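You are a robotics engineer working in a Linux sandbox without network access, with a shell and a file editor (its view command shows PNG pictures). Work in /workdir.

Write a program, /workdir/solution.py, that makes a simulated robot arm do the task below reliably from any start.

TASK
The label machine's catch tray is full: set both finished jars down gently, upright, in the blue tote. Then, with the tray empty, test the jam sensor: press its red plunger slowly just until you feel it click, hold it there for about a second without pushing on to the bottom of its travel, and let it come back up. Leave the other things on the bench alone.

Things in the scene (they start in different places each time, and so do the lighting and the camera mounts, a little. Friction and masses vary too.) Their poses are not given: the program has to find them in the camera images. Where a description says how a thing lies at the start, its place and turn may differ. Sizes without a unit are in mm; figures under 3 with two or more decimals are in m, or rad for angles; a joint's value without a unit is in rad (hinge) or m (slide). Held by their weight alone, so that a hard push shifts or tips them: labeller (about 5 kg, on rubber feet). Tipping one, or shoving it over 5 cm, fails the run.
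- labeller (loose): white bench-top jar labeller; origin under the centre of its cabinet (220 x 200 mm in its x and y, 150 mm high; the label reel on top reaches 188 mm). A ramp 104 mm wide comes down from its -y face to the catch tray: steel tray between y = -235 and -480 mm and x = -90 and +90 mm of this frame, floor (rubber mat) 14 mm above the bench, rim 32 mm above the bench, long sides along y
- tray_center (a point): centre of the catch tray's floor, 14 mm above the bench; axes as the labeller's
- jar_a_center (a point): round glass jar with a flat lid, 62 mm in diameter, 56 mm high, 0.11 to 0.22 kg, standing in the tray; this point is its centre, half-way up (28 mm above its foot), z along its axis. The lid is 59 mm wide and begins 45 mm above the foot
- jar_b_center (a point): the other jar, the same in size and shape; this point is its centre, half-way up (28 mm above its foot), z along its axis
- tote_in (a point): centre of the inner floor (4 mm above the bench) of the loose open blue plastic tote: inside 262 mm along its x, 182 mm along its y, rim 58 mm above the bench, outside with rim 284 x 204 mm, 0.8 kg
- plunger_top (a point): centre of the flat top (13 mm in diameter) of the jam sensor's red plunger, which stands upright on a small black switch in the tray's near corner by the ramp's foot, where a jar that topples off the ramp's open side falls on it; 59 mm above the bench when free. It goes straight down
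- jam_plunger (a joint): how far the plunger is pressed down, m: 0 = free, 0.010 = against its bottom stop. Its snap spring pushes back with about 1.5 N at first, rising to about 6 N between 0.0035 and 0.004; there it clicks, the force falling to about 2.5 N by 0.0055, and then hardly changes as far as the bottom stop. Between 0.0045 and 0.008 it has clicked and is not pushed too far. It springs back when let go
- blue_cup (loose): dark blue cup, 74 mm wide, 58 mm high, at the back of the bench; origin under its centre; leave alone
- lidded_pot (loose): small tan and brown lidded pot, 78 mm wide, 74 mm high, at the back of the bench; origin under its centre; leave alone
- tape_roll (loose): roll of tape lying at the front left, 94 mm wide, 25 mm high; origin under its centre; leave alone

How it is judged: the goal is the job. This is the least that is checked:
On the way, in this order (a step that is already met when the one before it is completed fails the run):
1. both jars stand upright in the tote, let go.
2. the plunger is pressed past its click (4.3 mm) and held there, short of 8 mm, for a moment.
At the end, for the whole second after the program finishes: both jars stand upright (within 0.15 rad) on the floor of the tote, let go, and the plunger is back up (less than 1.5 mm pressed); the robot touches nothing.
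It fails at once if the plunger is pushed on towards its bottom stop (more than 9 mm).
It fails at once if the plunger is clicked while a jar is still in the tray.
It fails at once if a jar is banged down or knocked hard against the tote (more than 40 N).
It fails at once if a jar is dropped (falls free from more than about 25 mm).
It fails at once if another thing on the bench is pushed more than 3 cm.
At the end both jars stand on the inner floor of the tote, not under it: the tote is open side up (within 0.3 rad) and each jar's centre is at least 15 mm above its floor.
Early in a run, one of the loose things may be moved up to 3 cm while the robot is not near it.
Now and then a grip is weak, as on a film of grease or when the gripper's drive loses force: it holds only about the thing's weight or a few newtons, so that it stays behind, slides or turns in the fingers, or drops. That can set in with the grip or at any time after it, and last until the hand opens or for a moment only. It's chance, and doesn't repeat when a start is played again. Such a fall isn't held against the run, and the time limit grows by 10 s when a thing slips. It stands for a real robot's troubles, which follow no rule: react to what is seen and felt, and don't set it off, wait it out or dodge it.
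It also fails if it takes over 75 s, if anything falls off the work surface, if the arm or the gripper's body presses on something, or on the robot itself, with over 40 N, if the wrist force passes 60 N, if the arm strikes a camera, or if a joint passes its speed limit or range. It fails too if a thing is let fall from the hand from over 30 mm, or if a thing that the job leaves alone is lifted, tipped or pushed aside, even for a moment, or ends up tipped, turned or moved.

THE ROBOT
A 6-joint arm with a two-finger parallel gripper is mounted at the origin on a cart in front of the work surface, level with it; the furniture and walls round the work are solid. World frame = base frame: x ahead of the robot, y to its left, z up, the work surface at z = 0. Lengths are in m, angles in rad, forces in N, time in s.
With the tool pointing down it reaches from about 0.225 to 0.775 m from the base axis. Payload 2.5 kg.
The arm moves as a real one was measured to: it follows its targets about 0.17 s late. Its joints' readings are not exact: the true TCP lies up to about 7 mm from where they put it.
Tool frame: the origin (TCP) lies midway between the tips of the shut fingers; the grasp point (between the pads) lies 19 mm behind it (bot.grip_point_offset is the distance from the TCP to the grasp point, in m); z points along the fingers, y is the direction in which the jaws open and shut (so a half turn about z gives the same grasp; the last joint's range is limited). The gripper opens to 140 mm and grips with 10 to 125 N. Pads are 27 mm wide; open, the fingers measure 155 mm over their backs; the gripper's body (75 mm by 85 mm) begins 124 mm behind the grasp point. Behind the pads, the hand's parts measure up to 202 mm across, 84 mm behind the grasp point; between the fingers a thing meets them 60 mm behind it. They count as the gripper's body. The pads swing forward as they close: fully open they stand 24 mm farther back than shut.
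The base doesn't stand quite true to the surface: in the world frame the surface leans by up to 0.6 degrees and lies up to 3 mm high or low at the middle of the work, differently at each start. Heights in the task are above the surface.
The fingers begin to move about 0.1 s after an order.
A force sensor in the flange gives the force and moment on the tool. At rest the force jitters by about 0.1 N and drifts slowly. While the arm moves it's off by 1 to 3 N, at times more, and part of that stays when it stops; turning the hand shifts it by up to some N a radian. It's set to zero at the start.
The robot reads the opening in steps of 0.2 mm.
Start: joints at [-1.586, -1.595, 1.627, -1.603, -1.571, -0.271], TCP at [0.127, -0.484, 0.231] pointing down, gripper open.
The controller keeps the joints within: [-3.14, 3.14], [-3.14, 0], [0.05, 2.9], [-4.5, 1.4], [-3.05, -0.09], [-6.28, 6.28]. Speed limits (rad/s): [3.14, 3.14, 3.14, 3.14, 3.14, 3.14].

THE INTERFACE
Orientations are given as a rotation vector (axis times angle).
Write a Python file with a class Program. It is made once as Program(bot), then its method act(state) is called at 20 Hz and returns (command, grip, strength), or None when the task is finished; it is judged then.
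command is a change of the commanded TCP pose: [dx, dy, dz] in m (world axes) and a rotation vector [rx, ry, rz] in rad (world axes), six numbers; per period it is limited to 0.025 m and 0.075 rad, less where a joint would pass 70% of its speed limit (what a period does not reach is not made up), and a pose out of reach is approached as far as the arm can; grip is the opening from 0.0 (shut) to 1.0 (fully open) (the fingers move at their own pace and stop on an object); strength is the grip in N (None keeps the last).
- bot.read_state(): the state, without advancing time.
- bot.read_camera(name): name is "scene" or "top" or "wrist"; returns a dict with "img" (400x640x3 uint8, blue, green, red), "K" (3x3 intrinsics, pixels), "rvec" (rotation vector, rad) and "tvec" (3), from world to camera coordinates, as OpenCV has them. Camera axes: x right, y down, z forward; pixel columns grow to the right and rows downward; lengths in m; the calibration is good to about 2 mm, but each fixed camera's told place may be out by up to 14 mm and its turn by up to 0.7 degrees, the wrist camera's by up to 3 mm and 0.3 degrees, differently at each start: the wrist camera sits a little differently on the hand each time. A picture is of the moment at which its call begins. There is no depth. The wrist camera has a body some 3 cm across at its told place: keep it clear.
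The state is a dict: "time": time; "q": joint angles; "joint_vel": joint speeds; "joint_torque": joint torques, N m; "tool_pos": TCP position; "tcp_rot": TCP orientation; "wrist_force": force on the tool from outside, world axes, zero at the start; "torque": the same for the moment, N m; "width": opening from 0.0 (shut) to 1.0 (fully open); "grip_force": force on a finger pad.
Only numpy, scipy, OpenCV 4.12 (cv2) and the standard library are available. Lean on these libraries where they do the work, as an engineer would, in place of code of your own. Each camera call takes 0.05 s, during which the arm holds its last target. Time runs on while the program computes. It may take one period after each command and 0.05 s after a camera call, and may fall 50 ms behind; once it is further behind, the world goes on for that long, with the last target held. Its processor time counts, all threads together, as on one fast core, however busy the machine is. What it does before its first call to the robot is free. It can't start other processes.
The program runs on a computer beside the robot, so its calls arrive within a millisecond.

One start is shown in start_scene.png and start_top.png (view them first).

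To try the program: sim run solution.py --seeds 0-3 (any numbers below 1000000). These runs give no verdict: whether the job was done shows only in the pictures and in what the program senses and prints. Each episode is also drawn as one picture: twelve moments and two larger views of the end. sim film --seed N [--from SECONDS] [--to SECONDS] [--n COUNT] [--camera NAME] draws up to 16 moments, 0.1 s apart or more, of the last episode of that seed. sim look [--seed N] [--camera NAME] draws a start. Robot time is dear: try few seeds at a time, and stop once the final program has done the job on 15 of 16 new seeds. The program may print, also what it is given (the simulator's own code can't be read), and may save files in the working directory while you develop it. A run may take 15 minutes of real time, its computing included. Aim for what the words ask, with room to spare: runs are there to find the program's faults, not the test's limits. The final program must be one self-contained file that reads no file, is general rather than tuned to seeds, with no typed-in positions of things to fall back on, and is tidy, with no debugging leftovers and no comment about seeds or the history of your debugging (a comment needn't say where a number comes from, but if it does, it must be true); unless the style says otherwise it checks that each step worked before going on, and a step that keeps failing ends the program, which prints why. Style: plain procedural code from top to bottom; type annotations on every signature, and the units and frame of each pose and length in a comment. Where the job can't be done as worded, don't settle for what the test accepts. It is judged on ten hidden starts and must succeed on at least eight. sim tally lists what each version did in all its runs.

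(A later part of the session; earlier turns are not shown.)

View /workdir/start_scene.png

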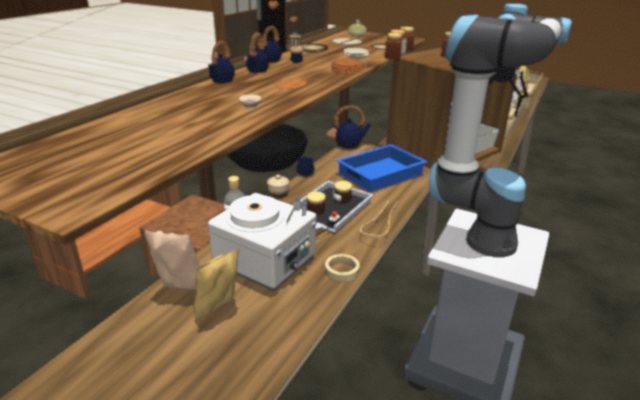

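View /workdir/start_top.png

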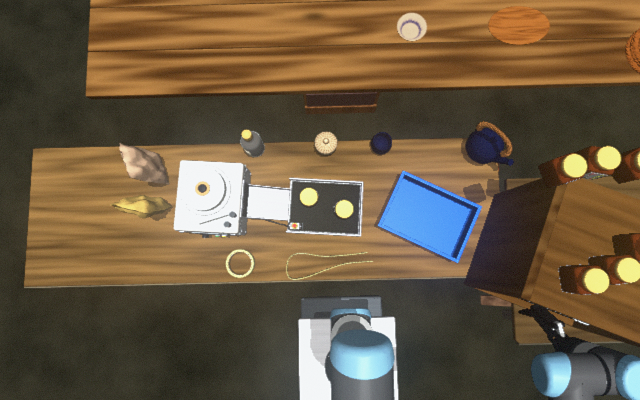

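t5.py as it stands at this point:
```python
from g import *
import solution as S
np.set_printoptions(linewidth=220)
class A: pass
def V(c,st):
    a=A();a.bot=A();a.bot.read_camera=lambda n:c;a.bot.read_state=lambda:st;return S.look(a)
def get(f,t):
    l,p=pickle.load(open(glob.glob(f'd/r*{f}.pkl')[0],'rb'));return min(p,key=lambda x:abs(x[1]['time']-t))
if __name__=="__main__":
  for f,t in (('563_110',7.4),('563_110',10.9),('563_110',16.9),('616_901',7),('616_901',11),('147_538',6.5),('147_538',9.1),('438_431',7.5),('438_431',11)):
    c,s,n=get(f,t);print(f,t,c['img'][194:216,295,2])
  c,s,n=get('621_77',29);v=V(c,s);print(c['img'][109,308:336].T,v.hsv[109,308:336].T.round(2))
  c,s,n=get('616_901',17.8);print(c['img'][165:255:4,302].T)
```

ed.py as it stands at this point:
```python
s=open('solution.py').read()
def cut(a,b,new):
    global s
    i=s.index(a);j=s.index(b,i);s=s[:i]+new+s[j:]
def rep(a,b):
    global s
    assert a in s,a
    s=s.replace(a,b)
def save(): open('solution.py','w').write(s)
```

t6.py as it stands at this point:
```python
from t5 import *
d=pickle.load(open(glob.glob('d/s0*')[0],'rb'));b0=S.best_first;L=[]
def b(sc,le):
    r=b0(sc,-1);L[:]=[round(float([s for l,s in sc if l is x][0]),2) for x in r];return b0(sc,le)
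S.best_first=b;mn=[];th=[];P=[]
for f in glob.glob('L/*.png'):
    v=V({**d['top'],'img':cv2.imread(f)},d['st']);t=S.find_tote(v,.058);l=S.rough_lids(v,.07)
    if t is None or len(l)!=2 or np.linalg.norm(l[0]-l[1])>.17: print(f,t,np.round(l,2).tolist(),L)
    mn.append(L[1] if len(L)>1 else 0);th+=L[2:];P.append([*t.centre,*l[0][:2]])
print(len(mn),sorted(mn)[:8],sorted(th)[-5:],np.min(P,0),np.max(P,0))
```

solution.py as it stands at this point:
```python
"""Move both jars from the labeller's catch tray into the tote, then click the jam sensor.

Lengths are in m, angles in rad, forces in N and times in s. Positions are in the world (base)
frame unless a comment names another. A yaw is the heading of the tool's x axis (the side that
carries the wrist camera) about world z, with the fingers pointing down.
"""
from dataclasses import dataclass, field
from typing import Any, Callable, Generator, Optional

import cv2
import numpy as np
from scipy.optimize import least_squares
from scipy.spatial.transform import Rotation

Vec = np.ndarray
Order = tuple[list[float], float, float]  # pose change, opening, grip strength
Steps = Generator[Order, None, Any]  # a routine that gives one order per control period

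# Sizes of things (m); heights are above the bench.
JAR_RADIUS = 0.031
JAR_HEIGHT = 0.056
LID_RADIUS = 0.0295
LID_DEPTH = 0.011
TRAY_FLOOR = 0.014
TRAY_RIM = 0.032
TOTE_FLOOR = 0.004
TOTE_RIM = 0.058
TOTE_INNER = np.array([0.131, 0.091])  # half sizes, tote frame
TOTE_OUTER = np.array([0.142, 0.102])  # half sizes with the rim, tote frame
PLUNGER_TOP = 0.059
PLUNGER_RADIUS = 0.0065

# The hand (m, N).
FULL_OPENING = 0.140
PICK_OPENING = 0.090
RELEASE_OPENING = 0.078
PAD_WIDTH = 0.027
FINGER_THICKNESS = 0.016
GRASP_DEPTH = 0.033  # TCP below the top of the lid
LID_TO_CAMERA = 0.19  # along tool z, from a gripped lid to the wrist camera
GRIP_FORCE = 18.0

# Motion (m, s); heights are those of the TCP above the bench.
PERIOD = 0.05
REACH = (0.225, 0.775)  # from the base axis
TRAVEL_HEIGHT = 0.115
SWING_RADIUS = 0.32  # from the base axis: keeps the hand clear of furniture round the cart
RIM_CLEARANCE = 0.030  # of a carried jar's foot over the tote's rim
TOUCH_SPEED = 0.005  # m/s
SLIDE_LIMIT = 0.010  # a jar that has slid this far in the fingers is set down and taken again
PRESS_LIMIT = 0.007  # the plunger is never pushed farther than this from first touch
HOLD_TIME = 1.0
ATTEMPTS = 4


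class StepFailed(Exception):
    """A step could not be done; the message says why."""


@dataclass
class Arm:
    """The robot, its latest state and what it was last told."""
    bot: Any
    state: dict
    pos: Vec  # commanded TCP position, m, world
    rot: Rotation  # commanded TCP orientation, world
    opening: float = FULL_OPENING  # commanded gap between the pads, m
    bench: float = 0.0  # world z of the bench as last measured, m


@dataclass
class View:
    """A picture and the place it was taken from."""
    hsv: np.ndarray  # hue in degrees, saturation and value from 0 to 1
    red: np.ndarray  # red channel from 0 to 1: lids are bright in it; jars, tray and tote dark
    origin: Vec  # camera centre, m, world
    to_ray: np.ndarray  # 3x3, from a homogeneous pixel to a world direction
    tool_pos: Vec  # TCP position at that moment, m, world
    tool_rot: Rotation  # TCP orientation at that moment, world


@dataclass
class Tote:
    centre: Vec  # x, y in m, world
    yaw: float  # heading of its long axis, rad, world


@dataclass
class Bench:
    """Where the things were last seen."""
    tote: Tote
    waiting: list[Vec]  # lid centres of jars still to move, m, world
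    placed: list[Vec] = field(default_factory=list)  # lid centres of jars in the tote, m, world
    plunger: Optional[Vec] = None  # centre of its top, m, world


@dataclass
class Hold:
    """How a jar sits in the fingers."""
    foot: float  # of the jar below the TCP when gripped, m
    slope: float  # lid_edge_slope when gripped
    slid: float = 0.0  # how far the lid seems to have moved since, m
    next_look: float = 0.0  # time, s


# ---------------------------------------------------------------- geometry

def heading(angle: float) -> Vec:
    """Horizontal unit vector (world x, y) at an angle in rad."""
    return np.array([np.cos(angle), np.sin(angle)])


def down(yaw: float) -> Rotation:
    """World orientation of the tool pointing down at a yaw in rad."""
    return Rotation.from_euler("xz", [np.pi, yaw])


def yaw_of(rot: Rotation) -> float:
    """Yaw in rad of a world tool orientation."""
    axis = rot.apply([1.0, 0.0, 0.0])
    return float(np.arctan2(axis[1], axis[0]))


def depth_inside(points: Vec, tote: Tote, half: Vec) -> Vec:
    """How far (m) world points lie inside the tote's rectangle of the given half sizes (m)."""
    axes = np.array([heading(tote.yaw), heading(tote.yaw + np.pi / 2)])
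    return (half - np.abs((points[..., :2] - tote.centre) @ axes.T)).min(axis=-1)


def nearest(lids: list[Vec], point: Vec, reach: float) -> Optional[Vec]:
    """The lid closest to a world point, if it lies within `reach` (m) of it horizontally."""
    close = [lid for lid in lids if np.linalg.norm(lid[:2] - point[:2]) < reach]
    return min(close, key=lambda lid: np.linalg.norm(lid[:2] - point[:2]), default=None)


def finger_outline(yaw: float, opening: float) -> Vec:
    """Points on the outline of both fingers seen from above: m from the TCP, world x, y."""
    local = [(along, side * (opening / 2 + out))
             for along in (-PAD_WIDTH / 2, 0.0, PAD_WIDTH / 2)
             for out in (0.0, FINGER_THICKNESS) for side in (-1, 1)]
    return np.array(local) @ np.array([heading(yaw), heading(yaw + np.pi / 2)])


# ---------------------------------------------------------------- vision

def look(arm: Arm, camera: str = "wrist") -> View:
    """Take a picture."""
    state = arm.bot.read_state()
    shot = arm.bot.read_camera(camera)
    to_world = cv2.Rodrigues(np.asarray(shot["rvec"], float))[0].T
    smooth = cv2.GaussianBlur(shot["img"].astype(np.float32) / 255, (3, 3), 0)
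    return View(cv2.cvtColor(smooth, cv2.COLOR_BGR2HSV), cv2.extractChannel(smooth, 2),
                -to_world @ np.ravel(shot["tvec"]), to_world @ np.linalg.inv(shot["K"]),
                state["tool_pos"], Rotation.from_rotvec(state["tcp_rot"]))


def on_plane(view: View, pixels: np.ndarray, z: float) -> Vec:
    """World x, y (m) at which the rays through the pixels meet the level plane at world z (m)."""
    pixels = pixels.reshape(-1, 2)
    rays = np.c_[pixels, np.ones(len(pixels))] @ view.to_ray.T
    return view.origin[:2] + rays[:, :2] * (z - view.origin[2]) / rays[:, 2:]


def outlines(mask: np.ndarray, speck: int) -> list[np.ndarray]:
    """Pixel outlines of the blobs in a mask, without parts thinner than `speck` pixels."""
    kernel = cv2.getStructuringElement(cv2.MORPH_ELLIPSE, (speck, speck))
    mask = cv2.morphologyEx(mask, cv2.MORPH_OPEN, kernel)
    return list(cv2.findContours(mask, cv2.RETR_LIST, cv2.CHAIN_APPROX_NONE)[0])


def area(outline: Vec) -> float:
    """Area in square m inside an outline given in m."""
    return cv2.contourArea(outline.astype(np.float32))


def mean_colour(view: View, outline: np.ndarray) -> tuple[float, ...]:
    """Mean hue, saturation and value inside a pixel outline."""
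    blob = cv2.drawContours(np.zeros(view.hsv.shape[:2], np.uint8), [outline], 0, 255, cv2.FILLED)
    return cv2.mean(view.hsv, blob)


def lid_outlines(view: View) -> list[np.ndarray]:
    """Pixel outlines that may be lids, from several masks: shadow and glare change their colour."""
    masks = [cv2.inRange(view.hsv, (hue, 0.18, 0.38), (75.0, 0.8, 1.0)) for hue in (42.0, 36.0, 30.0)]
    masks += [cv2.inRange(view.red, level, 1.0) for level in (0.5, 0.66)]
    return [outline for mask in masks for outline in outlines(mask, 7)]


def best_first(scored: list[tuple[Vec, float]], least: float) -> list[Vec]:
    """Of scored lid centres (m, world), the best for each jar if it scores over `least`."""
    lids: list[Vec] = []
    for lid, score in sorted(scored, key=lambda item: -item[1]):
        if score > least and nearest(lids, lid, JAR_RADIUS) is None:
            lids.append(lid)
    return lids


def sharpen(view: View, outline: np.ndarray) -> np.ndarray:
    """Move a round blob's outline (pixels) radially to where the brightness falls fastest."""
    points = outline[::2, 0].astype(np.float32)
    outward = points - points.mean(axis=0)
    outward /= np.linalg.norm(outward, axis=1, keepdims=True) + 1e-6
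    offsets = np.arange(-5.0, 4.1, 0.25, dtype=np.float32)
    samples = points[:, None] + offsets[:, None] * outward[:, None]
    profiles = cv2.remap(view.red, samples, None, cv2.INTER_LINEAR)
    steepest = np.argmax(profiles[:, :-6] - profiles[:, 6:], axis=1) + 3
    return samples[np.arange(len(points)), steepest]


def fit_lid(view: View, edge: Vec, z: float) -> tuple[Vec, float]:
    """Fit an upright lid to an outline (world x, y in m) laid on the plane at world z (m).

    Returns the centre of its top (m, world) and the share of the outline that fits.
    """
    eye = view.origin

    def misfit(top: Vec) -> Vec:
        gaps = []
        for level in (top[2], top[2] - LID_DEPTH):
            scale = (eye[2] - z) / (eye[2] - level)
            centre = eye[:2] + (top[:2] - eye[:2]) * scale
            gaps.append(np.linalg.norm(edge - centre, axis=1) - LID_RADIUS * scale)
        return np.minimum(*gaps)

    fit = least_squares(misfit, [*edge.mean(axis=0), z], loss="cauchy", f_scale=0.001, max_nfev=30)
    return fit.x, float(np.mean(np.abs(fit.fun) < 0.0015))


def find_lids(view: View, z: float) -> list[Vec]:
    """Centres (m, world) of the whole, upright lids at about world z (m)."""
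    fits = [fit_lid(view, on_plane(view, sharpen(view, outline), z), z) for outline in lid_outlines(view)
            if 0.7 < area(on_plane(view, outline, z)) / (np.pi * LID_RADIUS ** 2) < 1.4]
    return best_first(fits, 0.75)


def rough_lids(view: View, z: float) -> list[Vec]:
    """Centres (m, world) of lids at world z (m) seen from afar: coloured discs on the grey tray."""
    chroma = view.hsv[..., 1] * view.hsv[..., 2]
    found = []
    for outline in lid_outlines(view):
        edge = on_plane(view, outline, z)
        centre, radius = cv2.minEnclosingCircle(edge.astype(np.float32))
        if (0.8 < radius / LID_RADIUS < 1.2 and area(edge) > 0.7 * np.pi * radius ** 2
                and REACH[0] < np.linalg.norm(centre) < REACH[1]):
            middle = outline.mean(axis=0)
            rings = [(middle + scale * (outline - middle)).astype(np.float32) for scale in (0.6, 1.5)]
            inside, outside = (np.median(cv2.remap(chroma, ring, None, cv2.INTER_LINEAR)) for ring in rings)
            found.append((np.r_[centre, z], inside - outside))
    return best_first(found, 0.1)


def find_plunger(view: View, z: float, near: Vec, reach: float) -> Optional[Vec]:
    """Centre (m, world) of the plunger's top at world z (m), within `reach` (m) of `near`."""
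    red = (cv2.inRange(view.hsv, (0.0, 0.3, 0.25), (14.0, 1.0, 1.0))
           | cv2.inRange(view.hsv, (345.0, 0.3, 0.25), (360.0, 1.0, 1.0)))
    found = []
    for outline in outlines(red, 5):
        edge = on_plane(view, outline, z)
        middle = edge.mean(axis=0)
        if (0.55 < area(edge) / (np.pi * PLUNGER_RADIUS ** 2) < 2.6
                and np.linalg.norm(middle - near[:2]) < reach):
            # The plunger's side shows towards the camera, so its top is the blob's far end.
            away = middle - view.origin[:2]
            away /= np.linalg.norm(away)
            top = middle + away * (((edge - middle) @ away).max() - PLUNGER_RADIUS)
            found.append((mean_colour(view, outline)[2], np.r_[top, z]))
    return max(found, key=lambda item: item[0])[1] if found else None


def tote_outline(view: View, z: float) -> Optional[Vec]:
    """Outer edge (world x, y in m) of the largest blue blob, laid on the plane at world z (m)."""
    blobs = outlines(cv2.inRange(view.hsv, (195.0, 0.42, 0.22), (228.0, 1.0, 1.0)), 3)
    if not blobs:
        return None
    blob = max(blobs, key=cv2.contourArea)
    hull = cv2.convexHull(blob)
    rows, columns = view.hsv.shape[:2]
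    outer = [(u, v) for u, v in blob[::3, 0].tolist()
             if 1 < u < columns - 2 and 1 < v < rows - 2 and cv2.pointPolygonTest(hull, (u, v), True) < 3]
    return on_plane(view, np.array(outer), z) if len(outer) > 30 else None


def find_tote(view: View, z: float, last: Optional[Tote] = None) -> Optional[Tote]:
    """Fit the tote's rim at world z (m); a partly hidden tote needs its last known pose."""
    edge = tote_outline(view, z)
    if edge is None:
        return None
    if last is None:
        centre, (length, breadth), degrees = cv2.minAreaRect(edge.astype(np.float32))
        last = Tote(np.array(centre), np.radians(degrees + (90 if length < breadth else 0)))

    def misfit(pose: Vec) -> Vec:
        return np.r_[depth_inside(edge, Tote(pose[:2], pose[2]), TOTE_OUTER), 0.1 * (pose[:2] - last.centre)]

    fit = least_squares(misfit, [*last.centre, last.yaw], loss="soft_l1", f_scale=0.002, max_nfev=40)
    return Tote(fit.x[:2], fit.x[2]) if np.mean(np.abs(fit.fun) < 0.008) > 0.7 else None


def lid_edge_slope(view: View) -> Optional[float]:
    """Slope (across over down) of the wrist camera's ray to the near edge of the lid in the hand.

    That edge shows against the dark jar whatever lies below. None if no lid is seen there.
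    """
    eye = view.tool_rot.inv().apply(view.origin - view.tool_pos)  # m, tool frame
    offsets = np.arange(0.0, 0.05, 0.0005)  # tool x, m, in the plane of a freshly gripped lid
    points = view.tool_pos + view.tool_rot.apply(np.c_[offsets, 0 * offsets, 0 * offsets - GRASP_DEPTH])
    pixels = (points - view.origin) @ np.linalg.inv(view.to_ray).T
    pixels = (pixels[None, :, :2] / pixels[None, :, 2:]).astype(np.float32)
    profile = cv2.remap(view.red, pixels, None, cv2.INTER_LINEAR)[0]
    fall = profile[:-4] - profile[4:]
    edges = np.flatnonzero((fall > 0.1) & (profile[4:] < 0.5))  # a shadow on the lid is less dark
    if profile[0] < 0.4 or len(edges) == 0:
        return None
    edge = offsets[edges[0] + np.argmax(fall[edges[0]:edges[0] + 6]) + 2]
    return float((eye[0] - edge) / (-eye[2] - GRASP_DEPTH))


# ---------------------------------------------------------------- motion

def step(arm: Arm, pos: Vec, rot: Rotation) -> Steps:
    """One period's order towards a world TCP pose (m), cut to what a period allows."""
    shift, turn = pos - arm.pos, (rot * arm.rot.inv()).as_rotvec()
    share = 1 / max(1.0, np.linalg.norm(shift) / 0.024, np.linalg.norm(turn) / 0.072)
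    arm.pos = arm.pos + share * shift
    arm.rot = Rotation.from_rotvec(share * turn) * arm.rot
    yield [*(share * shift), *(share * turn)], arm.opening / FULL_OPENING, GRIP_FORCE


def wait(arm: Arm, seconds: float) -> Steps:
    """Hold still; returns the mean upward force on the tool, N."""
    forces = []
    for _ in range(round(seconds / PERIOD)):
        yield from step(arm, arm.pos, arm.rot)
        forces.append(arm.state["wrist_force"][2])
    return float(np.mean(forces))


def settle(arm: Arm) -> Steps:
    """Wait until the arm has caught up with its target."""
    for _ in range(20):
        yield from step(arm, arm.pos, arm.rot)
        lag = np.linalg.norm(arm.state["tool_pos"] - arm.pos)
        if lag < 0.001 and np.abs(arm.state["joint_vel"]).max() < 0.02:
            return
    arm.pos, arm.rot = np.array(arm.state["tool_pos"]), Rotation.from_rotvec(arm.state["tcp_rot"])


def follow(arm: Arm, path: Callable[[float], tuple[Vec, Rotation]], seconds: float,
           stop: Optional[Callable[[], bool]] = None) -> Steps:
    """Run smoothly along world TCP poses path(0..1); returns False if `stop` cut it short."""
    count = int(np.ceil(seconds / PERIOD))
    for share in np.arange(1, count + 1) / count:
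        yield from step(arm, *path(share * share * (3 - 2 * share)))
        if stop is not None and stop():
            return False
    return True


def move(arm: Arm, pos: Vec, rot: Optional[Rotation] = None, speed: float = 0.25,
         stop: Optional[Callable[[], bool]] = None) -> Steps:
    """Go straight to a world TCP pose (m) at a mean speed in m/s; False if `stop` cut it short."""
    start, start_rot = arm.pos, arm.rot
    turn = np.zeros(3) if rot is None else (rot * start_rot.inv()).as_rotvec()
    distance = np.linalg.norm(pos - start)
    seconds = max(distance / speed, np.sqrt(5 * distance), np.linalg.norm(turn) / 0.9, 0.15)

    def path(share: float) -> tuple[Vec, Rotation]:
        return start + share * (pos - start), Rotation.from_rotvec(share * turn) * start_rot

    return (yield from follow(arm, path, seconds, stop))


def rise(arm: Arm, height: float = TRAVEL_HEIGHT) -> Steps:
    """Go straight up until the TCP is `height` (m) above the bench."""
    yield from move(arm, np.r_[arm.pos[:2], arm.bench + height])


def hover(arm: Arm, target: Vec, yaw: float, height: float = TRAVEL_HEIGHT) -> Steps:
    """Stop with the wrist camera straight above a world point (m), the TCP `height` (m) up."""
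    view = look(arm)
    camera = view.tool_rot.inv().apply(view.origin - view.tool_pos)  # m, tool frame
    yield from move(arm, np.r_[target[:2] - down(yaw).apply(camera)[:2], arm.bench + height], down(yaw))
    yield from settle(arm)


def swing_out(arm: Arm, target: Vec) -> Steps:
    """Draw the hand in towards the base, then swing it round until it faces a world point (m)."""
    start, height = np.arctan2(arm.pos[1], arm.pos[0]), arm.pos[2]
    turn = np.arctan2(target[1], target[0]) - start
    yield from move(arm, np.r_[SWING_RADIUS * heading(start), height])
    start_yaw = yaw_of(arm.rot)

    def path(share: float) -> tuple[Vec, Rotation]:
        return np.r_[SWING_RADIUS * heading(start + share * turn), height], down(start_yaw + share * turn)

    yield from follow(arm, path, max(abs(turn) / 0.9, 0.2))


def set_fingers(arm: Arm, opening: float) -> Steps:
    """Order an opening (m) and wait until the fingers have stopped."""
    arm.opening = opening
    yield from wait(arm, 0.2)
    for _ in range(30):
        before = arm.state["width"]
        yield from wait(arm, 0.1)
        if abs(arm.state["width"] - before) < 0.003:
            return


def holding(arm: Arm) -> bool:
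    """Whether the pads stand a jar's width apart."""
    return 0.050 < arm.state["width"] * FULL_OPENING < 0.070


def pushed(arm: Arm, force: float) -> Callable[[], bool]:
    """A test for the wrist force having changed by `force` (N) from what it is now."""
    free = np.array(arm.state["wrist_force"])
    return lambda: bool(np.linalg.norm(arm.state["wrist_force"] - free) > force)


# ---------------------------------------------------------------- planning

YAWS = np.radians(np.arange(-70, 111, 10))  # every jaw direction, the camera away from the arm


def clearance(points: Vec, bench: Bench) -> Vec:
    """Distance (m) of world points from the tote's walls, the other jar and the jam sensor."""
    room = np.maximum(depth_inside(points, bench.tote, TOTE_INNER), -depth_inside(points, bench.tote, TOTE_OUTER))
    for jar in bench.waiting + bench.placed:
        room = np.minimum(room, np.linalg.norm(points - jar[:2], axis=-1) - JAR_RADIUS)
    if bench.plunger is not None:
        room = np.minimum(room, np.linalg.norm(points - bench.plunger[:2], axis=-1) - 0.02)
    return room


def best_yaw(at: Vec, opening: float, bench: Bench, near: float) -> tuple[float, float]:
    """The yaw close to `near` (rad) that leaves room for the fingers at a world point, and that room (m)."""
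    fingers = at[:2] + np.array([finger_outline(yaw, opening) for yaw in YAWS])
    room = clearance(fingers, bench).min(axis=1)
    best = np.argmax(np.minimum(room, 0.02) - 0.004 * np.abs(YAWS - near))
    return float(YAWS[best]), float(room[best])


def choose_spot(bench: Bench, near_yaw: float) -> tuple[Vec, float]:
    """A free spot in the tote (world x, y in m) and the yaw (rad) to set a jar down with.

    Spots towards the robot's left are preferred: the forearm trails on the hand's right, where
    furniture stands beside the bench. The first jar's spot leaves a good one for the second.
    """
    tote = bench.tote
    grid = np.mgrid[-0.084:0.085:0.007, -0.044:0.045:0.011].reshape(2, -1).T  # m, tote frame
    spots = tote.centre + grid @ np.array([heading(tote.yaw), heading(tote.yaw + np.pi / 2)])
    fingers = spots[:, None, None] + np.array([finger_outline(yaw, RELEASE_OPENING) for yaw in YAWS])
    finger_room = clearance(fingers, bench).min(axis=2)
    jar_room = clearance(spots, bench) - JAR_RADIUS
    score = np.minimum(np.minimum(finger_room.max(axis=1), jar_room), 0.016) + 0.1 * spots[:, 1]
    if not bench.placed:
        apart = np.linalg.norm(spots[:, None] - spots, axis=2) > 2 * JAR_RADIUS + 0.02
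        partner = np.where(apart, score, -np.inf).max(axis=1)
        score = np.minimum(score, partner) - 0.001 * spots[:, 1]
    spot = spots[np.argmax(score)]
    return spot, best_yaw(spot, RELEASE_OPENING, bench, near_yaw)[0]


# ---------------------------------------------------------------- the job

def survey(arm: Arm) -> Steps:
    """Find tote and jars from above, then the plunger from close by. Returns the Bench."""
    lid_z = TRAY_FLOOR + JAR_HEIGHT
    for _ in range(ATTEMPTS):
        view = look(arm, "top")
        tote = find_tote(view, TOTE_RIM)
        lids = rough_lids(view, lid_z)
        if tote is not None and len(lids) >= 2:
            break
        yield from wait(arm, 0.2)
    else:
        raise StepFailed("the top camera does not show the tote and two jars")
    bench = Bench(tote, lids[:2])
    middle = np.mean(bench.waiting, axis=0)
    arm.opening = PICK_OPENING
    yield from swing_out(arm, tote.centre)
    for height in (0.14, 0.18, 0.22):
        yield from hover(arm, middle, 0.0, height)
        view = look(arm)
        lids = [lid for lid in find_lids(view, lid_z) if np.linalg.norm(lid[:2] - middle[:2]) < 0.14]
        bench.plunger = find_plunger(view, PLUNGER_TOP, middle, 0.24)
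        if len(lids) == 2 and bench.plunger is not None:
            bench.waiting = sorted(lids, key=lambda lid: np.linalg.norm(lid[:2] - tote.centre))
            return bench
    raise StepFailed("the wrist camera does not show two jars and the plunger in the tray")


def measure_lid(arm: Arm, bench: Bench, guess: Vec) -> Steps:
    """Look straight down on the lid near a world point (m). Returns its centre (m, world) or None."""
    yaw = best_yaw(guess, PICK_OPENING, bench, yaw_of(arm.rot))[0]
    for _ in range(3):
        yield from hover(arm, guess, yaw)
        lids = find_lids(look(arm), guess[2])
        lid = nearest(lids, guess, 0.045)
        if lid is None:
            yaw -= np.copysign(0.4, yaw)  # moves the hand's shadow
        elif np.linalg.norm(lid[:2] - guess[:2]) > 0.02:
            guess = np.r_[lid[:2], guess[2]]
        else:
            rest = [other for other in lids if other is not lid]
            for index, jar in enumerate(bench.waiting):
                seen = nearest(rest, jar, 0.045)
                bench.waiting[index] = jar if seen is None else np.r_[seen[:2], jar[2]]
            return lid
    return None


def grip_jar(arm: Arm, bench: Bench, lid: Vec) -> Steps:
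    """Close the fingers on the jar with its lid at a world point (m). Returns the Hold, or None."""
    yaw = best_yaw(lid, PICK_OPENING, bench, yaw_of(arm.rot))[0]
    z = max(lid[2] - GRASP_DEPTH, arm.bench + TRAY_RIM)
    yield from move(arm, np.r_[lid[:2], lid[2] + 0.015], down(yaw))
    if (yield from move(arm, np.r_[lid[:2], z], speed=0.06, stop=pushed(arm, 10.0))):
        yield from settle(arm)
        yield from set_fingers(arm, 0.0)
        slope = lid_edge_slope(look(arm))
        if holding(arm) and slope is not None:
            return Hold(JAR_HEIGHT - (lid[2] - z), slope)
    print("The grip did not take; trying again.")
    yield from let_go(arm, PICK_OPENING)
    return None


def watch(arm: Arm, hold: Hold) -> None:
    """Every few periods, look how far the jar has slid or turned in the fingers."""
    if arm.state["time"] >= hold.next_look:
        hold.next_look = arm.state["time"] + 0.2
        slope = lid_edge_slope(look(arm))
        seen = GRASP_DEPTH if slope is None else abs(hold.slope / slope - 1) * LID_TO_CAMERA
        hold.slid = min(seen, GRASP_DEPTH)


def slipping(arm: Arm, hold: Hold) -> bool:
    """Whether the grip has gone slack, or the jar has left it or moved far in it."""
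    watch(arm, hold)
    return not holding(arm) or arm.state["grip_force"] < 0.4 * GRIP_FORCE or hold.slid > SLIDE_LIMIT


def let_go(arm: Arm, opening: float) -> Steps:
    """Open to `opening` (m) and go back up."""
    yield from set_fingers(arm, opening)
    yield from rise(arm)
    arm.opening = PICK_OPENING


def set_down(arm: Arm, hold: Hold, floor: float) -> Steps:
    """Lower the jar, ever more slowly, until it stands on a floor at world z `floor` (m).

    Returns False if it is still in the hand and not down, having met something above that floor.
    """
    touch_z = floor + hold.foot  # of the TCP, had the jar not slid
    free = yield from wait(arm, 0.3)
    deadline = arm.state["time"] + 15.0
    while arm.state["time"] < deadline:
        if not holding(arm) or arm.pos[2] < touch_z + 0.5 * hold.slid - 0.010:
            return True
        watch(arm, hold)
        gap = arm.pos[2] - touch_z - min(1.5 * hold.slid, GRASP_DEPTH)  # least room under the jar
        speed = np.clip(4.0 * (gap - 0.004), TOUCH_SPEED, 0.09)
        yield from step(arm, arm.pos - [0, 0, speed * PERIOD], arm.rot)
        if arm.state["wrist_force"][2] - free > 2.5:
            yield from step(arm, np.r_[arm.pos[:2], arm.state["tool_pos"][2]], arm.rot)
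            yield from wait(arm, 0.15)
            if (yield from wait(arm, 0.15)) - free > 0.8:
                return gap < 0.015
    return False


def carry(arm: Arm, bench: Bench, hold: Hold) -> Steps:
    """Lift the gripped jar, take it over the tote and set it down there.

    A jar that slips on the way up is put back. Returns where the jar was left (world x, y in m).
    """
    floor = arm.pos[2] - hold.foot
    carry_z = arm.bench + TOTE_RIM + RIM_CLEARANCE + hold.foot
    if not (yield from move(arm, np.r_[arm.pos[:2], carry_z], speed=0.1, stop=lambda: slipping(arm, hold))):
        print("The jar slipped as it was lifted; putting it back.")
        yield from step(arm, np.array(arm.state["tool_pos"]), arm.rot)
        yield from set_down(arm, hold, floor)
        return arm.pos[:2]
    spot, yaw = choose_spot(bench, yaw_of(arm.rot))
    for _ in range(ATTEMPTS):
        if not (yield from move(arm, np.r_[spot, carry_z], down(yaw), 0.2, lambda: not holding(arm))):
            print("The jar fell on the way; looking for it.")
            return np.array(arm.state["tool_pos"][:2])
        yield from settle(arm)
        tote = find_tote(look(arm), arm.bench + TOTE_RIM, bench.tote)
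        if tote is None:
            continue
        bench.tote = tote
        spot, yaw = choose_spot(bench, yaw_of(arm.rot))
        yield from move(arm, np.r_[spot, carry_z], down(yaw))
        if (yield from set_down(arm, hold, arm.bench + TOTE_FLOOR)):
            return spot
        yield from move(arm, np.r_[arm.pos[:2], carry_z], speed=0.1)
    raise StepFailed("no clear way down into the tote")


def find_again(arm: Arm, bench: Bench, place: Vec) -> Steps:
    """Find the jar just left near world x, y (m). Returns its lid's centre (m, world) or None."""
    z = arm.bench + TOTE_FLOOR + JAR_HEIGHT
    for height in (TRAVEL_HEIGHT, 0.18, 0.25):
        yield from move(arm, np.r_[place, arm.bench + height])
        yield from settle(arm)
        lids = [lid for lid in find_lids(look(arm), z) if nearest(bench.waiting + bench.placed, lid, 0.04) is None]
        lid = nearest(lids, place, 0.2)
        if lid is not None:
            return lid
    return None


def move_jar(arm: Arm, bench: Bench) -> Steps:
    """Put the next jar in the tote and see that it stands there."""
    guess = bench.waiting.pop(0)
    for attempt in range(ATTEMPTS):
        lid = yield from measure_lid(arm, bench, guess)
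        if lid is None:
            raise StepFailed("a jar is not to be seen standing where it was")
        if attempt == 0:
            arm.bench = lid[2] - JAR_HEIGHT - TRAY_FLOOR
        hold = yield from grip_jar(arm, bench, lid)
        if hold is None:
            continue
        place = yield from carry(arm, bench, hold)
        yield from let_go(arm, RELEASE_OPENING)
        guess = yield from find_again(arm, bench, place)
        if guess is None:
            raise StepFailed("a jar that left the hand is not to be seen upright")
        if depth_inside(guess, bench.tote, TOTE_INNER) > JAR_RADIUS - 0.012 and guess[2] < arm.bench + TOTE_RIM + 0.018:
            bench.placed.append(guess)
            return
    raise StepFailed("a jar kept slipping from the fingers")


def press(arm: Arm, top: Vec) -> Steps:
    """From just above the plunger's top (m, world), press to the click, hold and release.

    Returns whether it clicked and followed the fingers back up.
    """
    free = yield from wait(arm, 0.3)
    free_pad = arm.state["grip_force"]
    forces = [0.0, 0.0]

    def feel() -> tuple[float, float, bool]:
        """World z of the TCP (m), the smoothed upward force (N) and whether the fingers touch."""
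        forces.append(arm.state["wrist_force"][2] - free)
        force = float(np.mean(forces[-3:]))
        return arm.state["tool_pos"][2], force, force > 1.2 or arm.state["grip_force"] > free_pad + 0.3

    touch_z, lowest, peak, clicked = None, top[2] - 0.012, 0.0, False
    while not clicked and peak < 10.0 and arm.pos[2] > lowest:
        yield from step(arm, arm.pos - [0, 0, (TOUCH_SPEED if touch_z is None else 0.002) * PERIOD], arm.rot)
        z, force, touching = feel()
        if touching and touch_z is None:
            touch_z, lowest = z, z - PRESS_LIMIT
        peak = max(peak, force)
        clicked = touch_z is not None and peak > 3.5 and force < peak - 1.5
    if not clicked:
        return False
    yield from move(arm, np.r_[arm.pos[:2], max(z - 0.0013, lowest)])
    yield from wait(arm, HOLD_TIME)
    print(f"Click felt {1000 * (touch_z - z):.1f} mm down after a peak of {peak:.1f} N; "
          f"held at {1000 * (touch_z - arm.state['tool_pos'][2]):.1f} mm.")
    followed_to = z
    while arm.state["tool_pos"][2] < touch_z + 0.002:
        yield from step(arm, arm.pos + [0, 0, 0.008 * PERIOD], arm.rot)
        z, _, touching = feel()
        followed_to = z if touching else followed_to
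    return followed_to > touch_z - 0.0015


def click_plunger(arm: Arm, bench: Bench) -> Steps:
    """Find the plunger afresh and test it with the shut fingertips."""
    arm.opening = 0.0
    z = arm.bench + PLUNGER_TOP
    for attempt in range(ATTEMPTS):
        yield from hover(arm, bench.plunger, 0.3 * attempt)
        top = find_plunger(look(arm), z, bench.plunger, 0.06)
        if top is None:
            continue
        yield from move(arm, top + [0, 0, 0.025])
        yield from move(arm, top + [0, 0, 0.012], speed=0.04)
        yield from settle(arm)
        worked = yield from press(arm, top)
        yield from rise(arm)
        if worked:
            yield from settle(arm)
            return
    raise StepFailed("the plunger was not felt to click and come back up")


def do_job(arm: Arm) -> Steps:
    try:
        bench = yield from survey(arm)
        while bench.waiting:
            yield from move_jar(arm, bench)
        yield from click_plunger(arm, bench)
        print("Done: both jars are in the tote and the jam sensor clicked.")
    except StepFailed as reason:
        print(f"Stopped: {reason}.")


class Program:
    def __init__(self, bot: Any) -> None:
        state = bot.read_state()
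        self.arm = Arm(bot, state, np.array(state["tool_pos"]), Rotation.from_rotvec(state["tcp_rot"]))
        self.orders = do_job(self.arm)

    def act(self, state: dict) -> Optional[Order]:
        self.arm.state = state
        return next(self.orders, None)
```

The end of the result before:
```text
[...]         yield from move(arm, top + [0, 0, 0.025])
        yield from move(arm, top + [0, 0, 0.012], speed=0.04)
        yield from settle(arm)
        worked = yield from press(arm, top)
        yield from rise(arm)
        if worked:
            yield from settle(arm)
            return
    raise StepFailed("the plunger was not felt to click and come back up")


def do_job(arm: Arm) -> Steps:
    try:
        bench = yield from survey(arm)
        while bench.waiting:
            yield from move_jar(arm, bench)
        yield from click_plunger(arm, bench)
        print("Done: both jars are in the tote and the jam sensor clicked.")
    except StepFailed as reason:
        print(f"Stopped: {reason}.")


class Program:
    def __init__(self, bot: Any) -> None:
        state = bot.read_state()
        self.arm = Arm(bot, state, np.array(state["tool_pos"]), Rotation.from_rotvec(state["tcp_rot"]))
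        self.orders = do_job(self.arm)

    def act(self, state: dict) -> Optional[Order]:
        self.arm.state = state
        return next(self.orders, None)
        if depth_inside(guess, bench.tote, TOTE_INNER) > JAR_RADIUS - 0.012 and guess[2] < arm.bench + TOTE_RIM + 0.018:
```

```bash
cd /workdir; cat > t7.py <<'E'
from t5 import *
H=[]
for fn in sorted(glob.glob('d/r*')):
    l,p=pickle.load(open(fn,'rb'));t=S.find_tote(V(*p[0][:2]),.058);E=[];none=0;last=-9
    for c,st,n in p[1:]:
        v=V(c,st)
        if 50<st['width']*140<70 and st['tool_pos'][2]>.1 and S.depth_inside(st['tool_pos'],t,S.TOTE_INNER)>.015:
            r=S.find_tote(v,.058,t)
            if r is None: none+=1
            else: E.append([*r.centre,r.yaw*.14])
        if st['width']>.6 and st['time']<5 and st['time']>last+.3:
            last=st['time']
            red=(cv2.inRange(v.hsv,(0.,.3,.25),(14.,1.,1.))|cv2.inRange(v.hsv,(345.,.3,.25),(360.,1.,1.)))
            for o in S.outlines(red,5):
                e=S.on_plane(v,o,.059);a=S.area(e)/(np.pi*.0065**2)
                if .4<a<3.5:
                    b=cv2.drawContours(red*0,[o],0,255,-1)>0;h=np.median((v.hsv[...,0][b]+180)%360-180)
                    H.append((round(float(h)),round(S.mean_colour(v,o)[2],2),round(a,1)))
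    if E: print(fn[-11:],len(E),none,(np.ptp(E,axis=0)*1e3).round(1))
print(sorted(H))
E
python3 t7.py
```

```text
147_538.pkl 4 0 [1.2 1.1 1.1]
307_623.pkl 7 0 [2.5 1.7 0.2]
348_175.pkl 8 0 [3.  0.6 2.1]
396_883.pkl 6 0 [1.  0.5 0.6]
438_431.pkl 8 0 [0.8 1.1 1. ]
563_101.pkl 6 0 [0.8 0.7 0.9]
563_110.pkl 6 0 [0.4 0.5 0.5]
563_173.pkl 6 0 [0.8 2.8 0.4]
563_372.pkl 4 0 [2.2 1.1 0.2]
616_901.pkl 3 0 [0.3 0.8 0. ]
4621_77.pkl 8 0 [2.4 1.9 2.2]
759_474.pkl 8 0 [2.5 2.  2.2]
759_547.pkl 6 0 [0.8 0.8 1.1]
760_267.pkl 6 0 [1.7 1.5 1.4]
760_390.pkl 5 0 [0.4 0.2 0.1]
813_670.pkl 6 0 [1.6 0.5 0.3]
816_501.pkl 8 0 [4.9 5.9 5.2]
817_822.pkl 8 0 [29.5 34.8  0.4]
[(1, 0.68, 1.4), (1, 0.68, 1.5), (1, 0.76, 1.1), (1, 0.76, 1.7), (2, 0.48, 1.2), (2, 0.62, 0.4), (2, 0.71, 0.7), (2, 0.71, 0.7), (2, 0.71, 1.0), (2, 0.72, 1.3), (2, 0.72, 1.6), (2, 0.72, 1.6), (2, 0.74, 1.5), (2, 0.77, 1.0), (2, 0.77, 1.5), (2, 0.78, 1.1), (2, 0.79, 1.4), (2, 0.81, 1.2), (2, 0.82, 0.9), (2, 0.83, 1.1), (2, 0.83, 1.2), (2, 0.84, 1.5), (2, 0.85, 1.1), (2, 0.85, 1.1), (2, 0.85, 1.1), (2, 0.85, 1.2), (2, 0.86, 1.2), (2, 0.91, 1.1), (2, 0.93, 0.5), (3, 0.64, 1.4), (3, 0.74, 1.4), (3, 0.74, 1.4), (3, 0.77, 1.4), (3, 0.77, 1.5), (3, 0.79, 1.2), (3, 0.83, 1.2), (11, 0.33, 0.5)]
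```

```bash
cd /workdir; cat > t8.py <<'E'
from t5 import *
im=[]
for f in ('817_822','816_501'):
    l,p=pickle.load(open(glob.glob(f'd/r*{f}.pkl')[0],'rb'));t=S.find_tote(V(*p[0][:2]),.058);print(t);k=0
    for c,st,n in p[1:]:
        v=V(c,st)
        if 50<st['width']*140<70 and st['tool_pos'][2]>.1 and S.depth_inside(st['tool_pos'],t,S.TOTE_INNER)>.015:
            r=S.find_tote(v,.058,t);print(st['time'],r);a=c['img'].copy()
            for q in pr(c,np.c_[(e:=S.tote_outline(v,.058)),0*e[:,0]+.058]):cv2.circle(a,tuple(q.astype(int)),2,(0,0,255),-1)
            ax=np.array([S.heading(r.yaw),S.heading(r.yaw+np.pi/2)]);Q=r.centre+(np.array([[1,1],[1,-1],[-1,-1],[-1,1]])*S.TOTE_OUTER)@ax
            cv2.polylines(a,[pr(c,np.c_[Q,[.058]*4]).astype(np.int32)],True,(0,255,0));k+=1
            if k in(1,2,5):im.append(a)
cv2.imwrite('m.png',np.vstack([np.hstack(im[i:i+3]) for i in (0,3)]))
E
python3 t8.py
```

View /workdir/m.png

```text
Tote(centre=array([ 0.45004165, -0.25911883]), yaw=np.float64(2.3094327829103225))
9.4 Tote(centre=array([ 0.49221977, -0.28259287]), yaw=np.float64(2.312922595941018))
10.25 Tote(centre=array([ 0.49157083, -0.28166342]), yaw=np.float64(2.3153130600244936))
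10.45 Tote(centre=array([ 0.49144161, -0.28154819]), yaw=np.float64(2.3152715801645485))
10.65 Tote(centre=array([ 0.49156187, -0.28162532]), yaw=np.float64(2.315371248068594))
22.15 Tote(centre=array([ 0.46268179, -0.24788761]), yaw=np.float64(2.3126514792053503))
22.65 Tote(centre=array([ 0.46273048, -0.24782745]), yaw=np.float64(2.3133050008582883))
22.85 Tote(centre=array([ 0.46271319, -0.24783685]), yaw=np.float64(2.3134747052823084))
23.05 Tote(centre=array([ 0.462776  , -0.24777817]), yaw=np.float64(2.3136788464958173))
Tote(centre=array([ 0.53072778, -0.29053165]), yaw=np.float64(3.0244692910748294))
9.3 Tote(centre=array([ 0.52795368, -0.27722661]), yaw=np.float64(3.0290050113475857))
9.95 Tote(centre=array([ 0.5284766 , -0.27748301]), yaw=np.float64(3.0283753330089196))
10.15 Tote(centre=array([ 0.52841087, -0.27741831]), yaw=np.float64(3.028411608667995))
10.35 Tote(centre=array([ 0.52853517, -0.27737581]), yaw=np.float64(3.028444225637956))
22.3 Tote(centre=array([ 0.53254398, -0.28316032]), yaw=np.float64(2.99488028800703))
22.85 Tote(centre=array([ 0.53251763, -0.28265606]), yaw=np.float64(2.9933724106141737))
23.05 Tote(centre=array([ 0.53252168, -0.2828652 ]), yaw=np.float64(2.994025530446208))
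23.25 Tote(centre=array([ 0.53281049, -0.28296735]), yaw=np.float64(2.991635347307))
```

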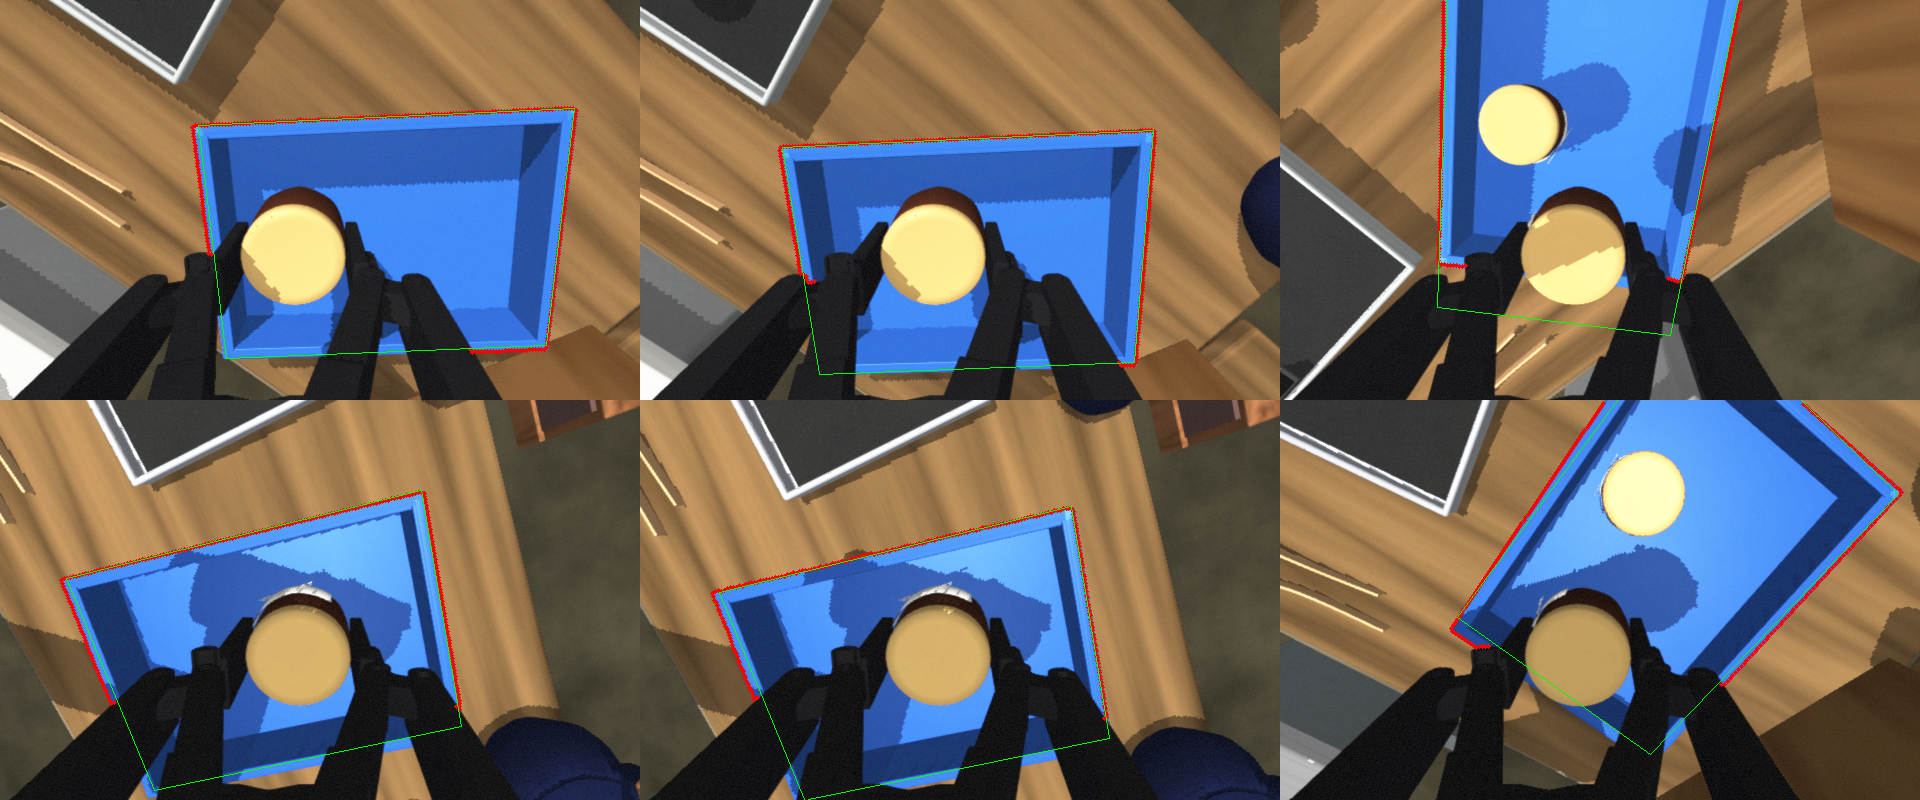

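```bash
cd /workdir; python3 - <<'E'
from ed import *
cut('def tote_outline','def lid_edge_slope','''def tote_outline(view: View, z: float) -> Vec:
    """Points (world x, y in m) where the blue rim at world z (m) shows against the bench."""
    blue = cv2.inRange(view.hsv, (195.0, 0.42, 0.28), (226.0, 1.0, 1.0))
    blobs = [blob for blob in outlines(blue, 5) if area(on_plane(view, blob, z)) > 0.0003]
    if not blobs:
        return np.empty((0, 2))
    # The fingers cut the tote into pieces: keep those no farther than a finger from the largest.
    largest = max(blobs, key=cv2.contourArea)
    body = on_plane(view, cv2.convexHull(largest), z).astype(np.float32)
    pixels = np.vstack([blob for blob in blobs if cv2.pointPolygonTest(
        body, on_plane(view, blob, z).mean(axis=0).tolist(), True) > -0.08])
    hull = cv2.convexHull(pixels)
    hue, _, value = cv2.split(view.hsv)
    wood = ((hue < 90) | (hue > 300)) & (value > 0.17)
    by_wood = cv2.dilate(wood.astype(np.uint8), np.ones((7, 7), np.uint8))
    rows, columns = hue.shape
    rim = [(u, v) for u, v in pixels[::3, 0].tolist() if by_wood[v, u] and 1 < u < columns - 2
           and 1 < v < rows - 2 and cv2.pointPolygonTest(hull, (u, v), True) < 3]
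    return on_plane(view, np.array(rim), z)


def find_tote(view: View, z: float, last: Optional[Tote] = None) -> Optional[Tote]:
    """Fit the tote's rim at world z (m); a partly hidden tote needs its last known pose.

    None unless both an end and a side of it are seen.
    """
    edge = tote_outline(view, z)
    if len(edge) < 30:
        return None
    if last is None:
        centre, (length, breadth), degrees = cv2.minAreaRect(edge.astype(np.float32))
        last = Tote(np.array(centre), np.radians(degrees + (90 if length < breadth else 0)))

    def misfit(pose: Vec) -> Vec:
        return depth_inside(edge, Tote(pose[:2], pose[2]), TOTE_OUTER)

    starts = [[*(last.centre + shift * heading(last.yaw)), last.yaw] for shift in (0.0, -0.04, 0.04)]
    fit = min((least_squares(misfit, start, loss="soft_l1", f_scale=0.002, max_nfev=30) for start in starts),
              key=lambda result: result.cost)
    tote = Tote(fit.x[:2], fit.x[2])
    on_rim = np.abs(misfit(fit.x)) < 0.008
    local = np.abs(in_tote_frame(edge[on_rim], tote))
    on_side, on_end = (local < TOTE_INNER).sum(axis=0)
    return tote if on_rim.mean() > 0.7 and min(on_side, on_end) >= 6 else None


''')
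cut('def depth_inside','def nearest','''def tote_axes(tote: Tote) -> Vec:
    """The tote's long and short axes as rows of world x, y."""
    return np.array([heading(tote.yaw), heading(tote.yaw + np.pi / 2)])


def in_tote_frame(points: Vec, tote: Tote) -> Vec:
    """World points (m) as x, y in the tote's frame (m)."""
    return (points[..., :2] - tote.centre) @ tote_axes(tote).T


def depth_inside(points: Vec, tote: Tote, half: Vec) -> Vec:
    """How far (m) world points lie inside the tote's rectangle of the given half sizes (m)."""
    return (half - np.abs(in_tote_frame(points, tote))).min(axis=-1)


''')
rep('''    tote = bench.tote
    grid''','''    grid''')
rep('tote.centre + grid @ np.array([heading(tote.yaw), heading(tote.yaw + np.pi / 2)])','bench.tote.centre + grid @ tote_axes(bench.tote)')
rep('''        if tote is None:
            continue
''','''        if tote is None:
            yaw -= np.copysign(0.6, yaw)  # the fingers may hide an edge
            continue
''')
rep('(14.0, 1.0, 1.0)','(9.0, 1.0, 1.0)')
rep('''-> tuple[float, float]:
    """The yaw close to `near` (rad) that leaves room for the fingers at a world point, and that room (m)."""''','''-> float:
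    """The yaw (rad) close to `near` that leaves room for fingers `opening` (m) apart at a world point (m)."""''')
rep('''    best = np.argmax(np.minimum(room, 0.02) - 0.004 * np.abs(YAWS - near))
    return float(YAWS[best]), float(room[best])''','''    return float(YAWS[np.argmax(np.minimum(room, 0.02) - 0.004 * np.abs(YAWS - near))])''')
rep('near_yaw)[0]','near_yaw)');rep('yaw_of(arm.rot))[0]','yaw_of(arm.rot))')
rep('''        if depth_inside(guess, bench.tote, TOTE_INNER) > JAR_RADIUS - 0.012 and guess[2] < arm.bench + TOTE_RIM + 0.018:''','''        inside = depth_inside(guess, bench.tote, TOTE_INNER) > JAR_RADIUS - 0.012
        if inside and guess[2] < arm.bench + TOTE_FLOOR + JAR_HEIGHT + 0.016:''')
rep('bench.plunger, 0.06)','bench.plunger, 0.08)')
save()
E
python3 t7.py | head -18; python3 t6.py | grep -v 'Tote(' ; python3 - <<'E'
from t5 import *
import time
for fn in sorted(glob.glob('d/r*')):
    l,p=pickle.load(open(fn,'rb'));o=[]
    for c,st,n in p[1:]:
        if st['width']>.5 and np.abs(st['joint_vel']).max()<.03:
            r=S.find_plunger(V(c,st),.059,np.array([.5,.1]),.2);o.append('-' if r is None else f'{r[0]*1e3:.0f},{r[1]*1e3:.0f}')
        elif st['width']<.05 and st['tool_pos'][2]>.09 and np.abs(st['joint_vel']).max()<.03:
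            r=S.find_plunger(V(c,st),.059,np.array([.5,.1]),.2);o.append('X' if r is None else f'[{r[0]*1e3:.0f},{r[1]*1e3:.0f}]')
    print(fn[-11:],*o)
E
```

```text
147_538.pkl 4 0 [2.6 1.6 0.9]
307_623.pkl 7 0 [3.2 1.4 0.8]
348_175.pkl 8 0 [1.3 1.  1.5]
396_883.pkl 6 0 [1.4 0.6 0.4]
438_431.pkl 8 0 [0.5 0.5 0.6]
563_101.pkl 6 0 [1.5 0.6 0.6]
563_110.pkl 6 0 [0.3 0.5 0.7]
563_173.pkl 5 1 [0.4 2.8 0.6]
563_372.pkl 1 3 [0. 0. 0.]
616_901.pkl 3 0 [0.4 0.7 0.4]
4621_77.pkl 8 0 [1.4 2.1 2.8]
759_474.pkl 8 0 [1.4 2.1 2.9]
759_547.pkl 6 0 [0.3 0.7 0.5]
760_267.pkl 6 0 [0.8 0.9 1.2]
760_390.pkl 5 0 [0.4 0.2 0.1]
813_670.pkl 6 0 [1.8 0.7 0.1]
816_501.pkl 8 0 [6.  5.6 4.7]
817_822.pkl 5 3 [1.6 4.8 0.7]
180 [0.23, 0.23, 0.25, 0.28, 0.29, 0.29, 0.3, 0.3] [0.16, 0.16, 0.17, 0.17, 0.18] [ 0.43367406 -0.33469101  0.46357471 -0.11767694] [ 0.6037259  -0.17990672  0.63452208  0.16627122]
147_538.pkl 482,31 483,31 483,33 - - 482,29 - - [484,30]
307_623.pkl 450,128 450,128 - - - 450,127 - - [451,126]
348_175.pkl 487,129 487,129 486,131 - - 484,127 - - [488,127]
396_883.pkl 503,112 503,111 502,113 - - 502,111 - - [503,112]
438_431.pkl 453,188 453,188 451,189 - - 454,188 - - [454,186]
563_101.pkl 490,142 490,142 490,142 - - 488,143 - - [490,142]
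563_110.pkl 453,162 452,162 451,164 - - 452,162 - - [453,161]
563_173.pkl 458,156 457,156 457,156 - - 458,156 - - [458,156]
563_372.pkl 460,168 460,168 460,167 - - 460,166 - - [460,166]
616_901.pkl 455,148 455,148 454,150 - - -
4621_77.pkl 496,130 496,130 493,133 - - 494,133 - - [496,129] [496,129] [496,129] [496,129] [497,129] [497,129] [497,130]
759_474.pkl 496,130 496,130 493,133 - - 494,133 - - [496,129]
759_547.pkl 455,148 455,148 454,150 - - 454,146 - - [455,148]
760_267.pkl 485,147 485,148 484,149 - - 484,148 - - [485,147]
760_390.pkl 473,159 473,159 472,161 - - 473,159 - - [473,159]
813_670.pkl 488,171 488,171 487,173 - - 488,171 - - [488,170]
816_501.pkl 475,110 475,110 474,112 - - 475,113 - - [475,110]
817_822.pkl 481,154 481,154 479,154 - - 480,153 - - [481,154]
829_567.pkl - - -
```

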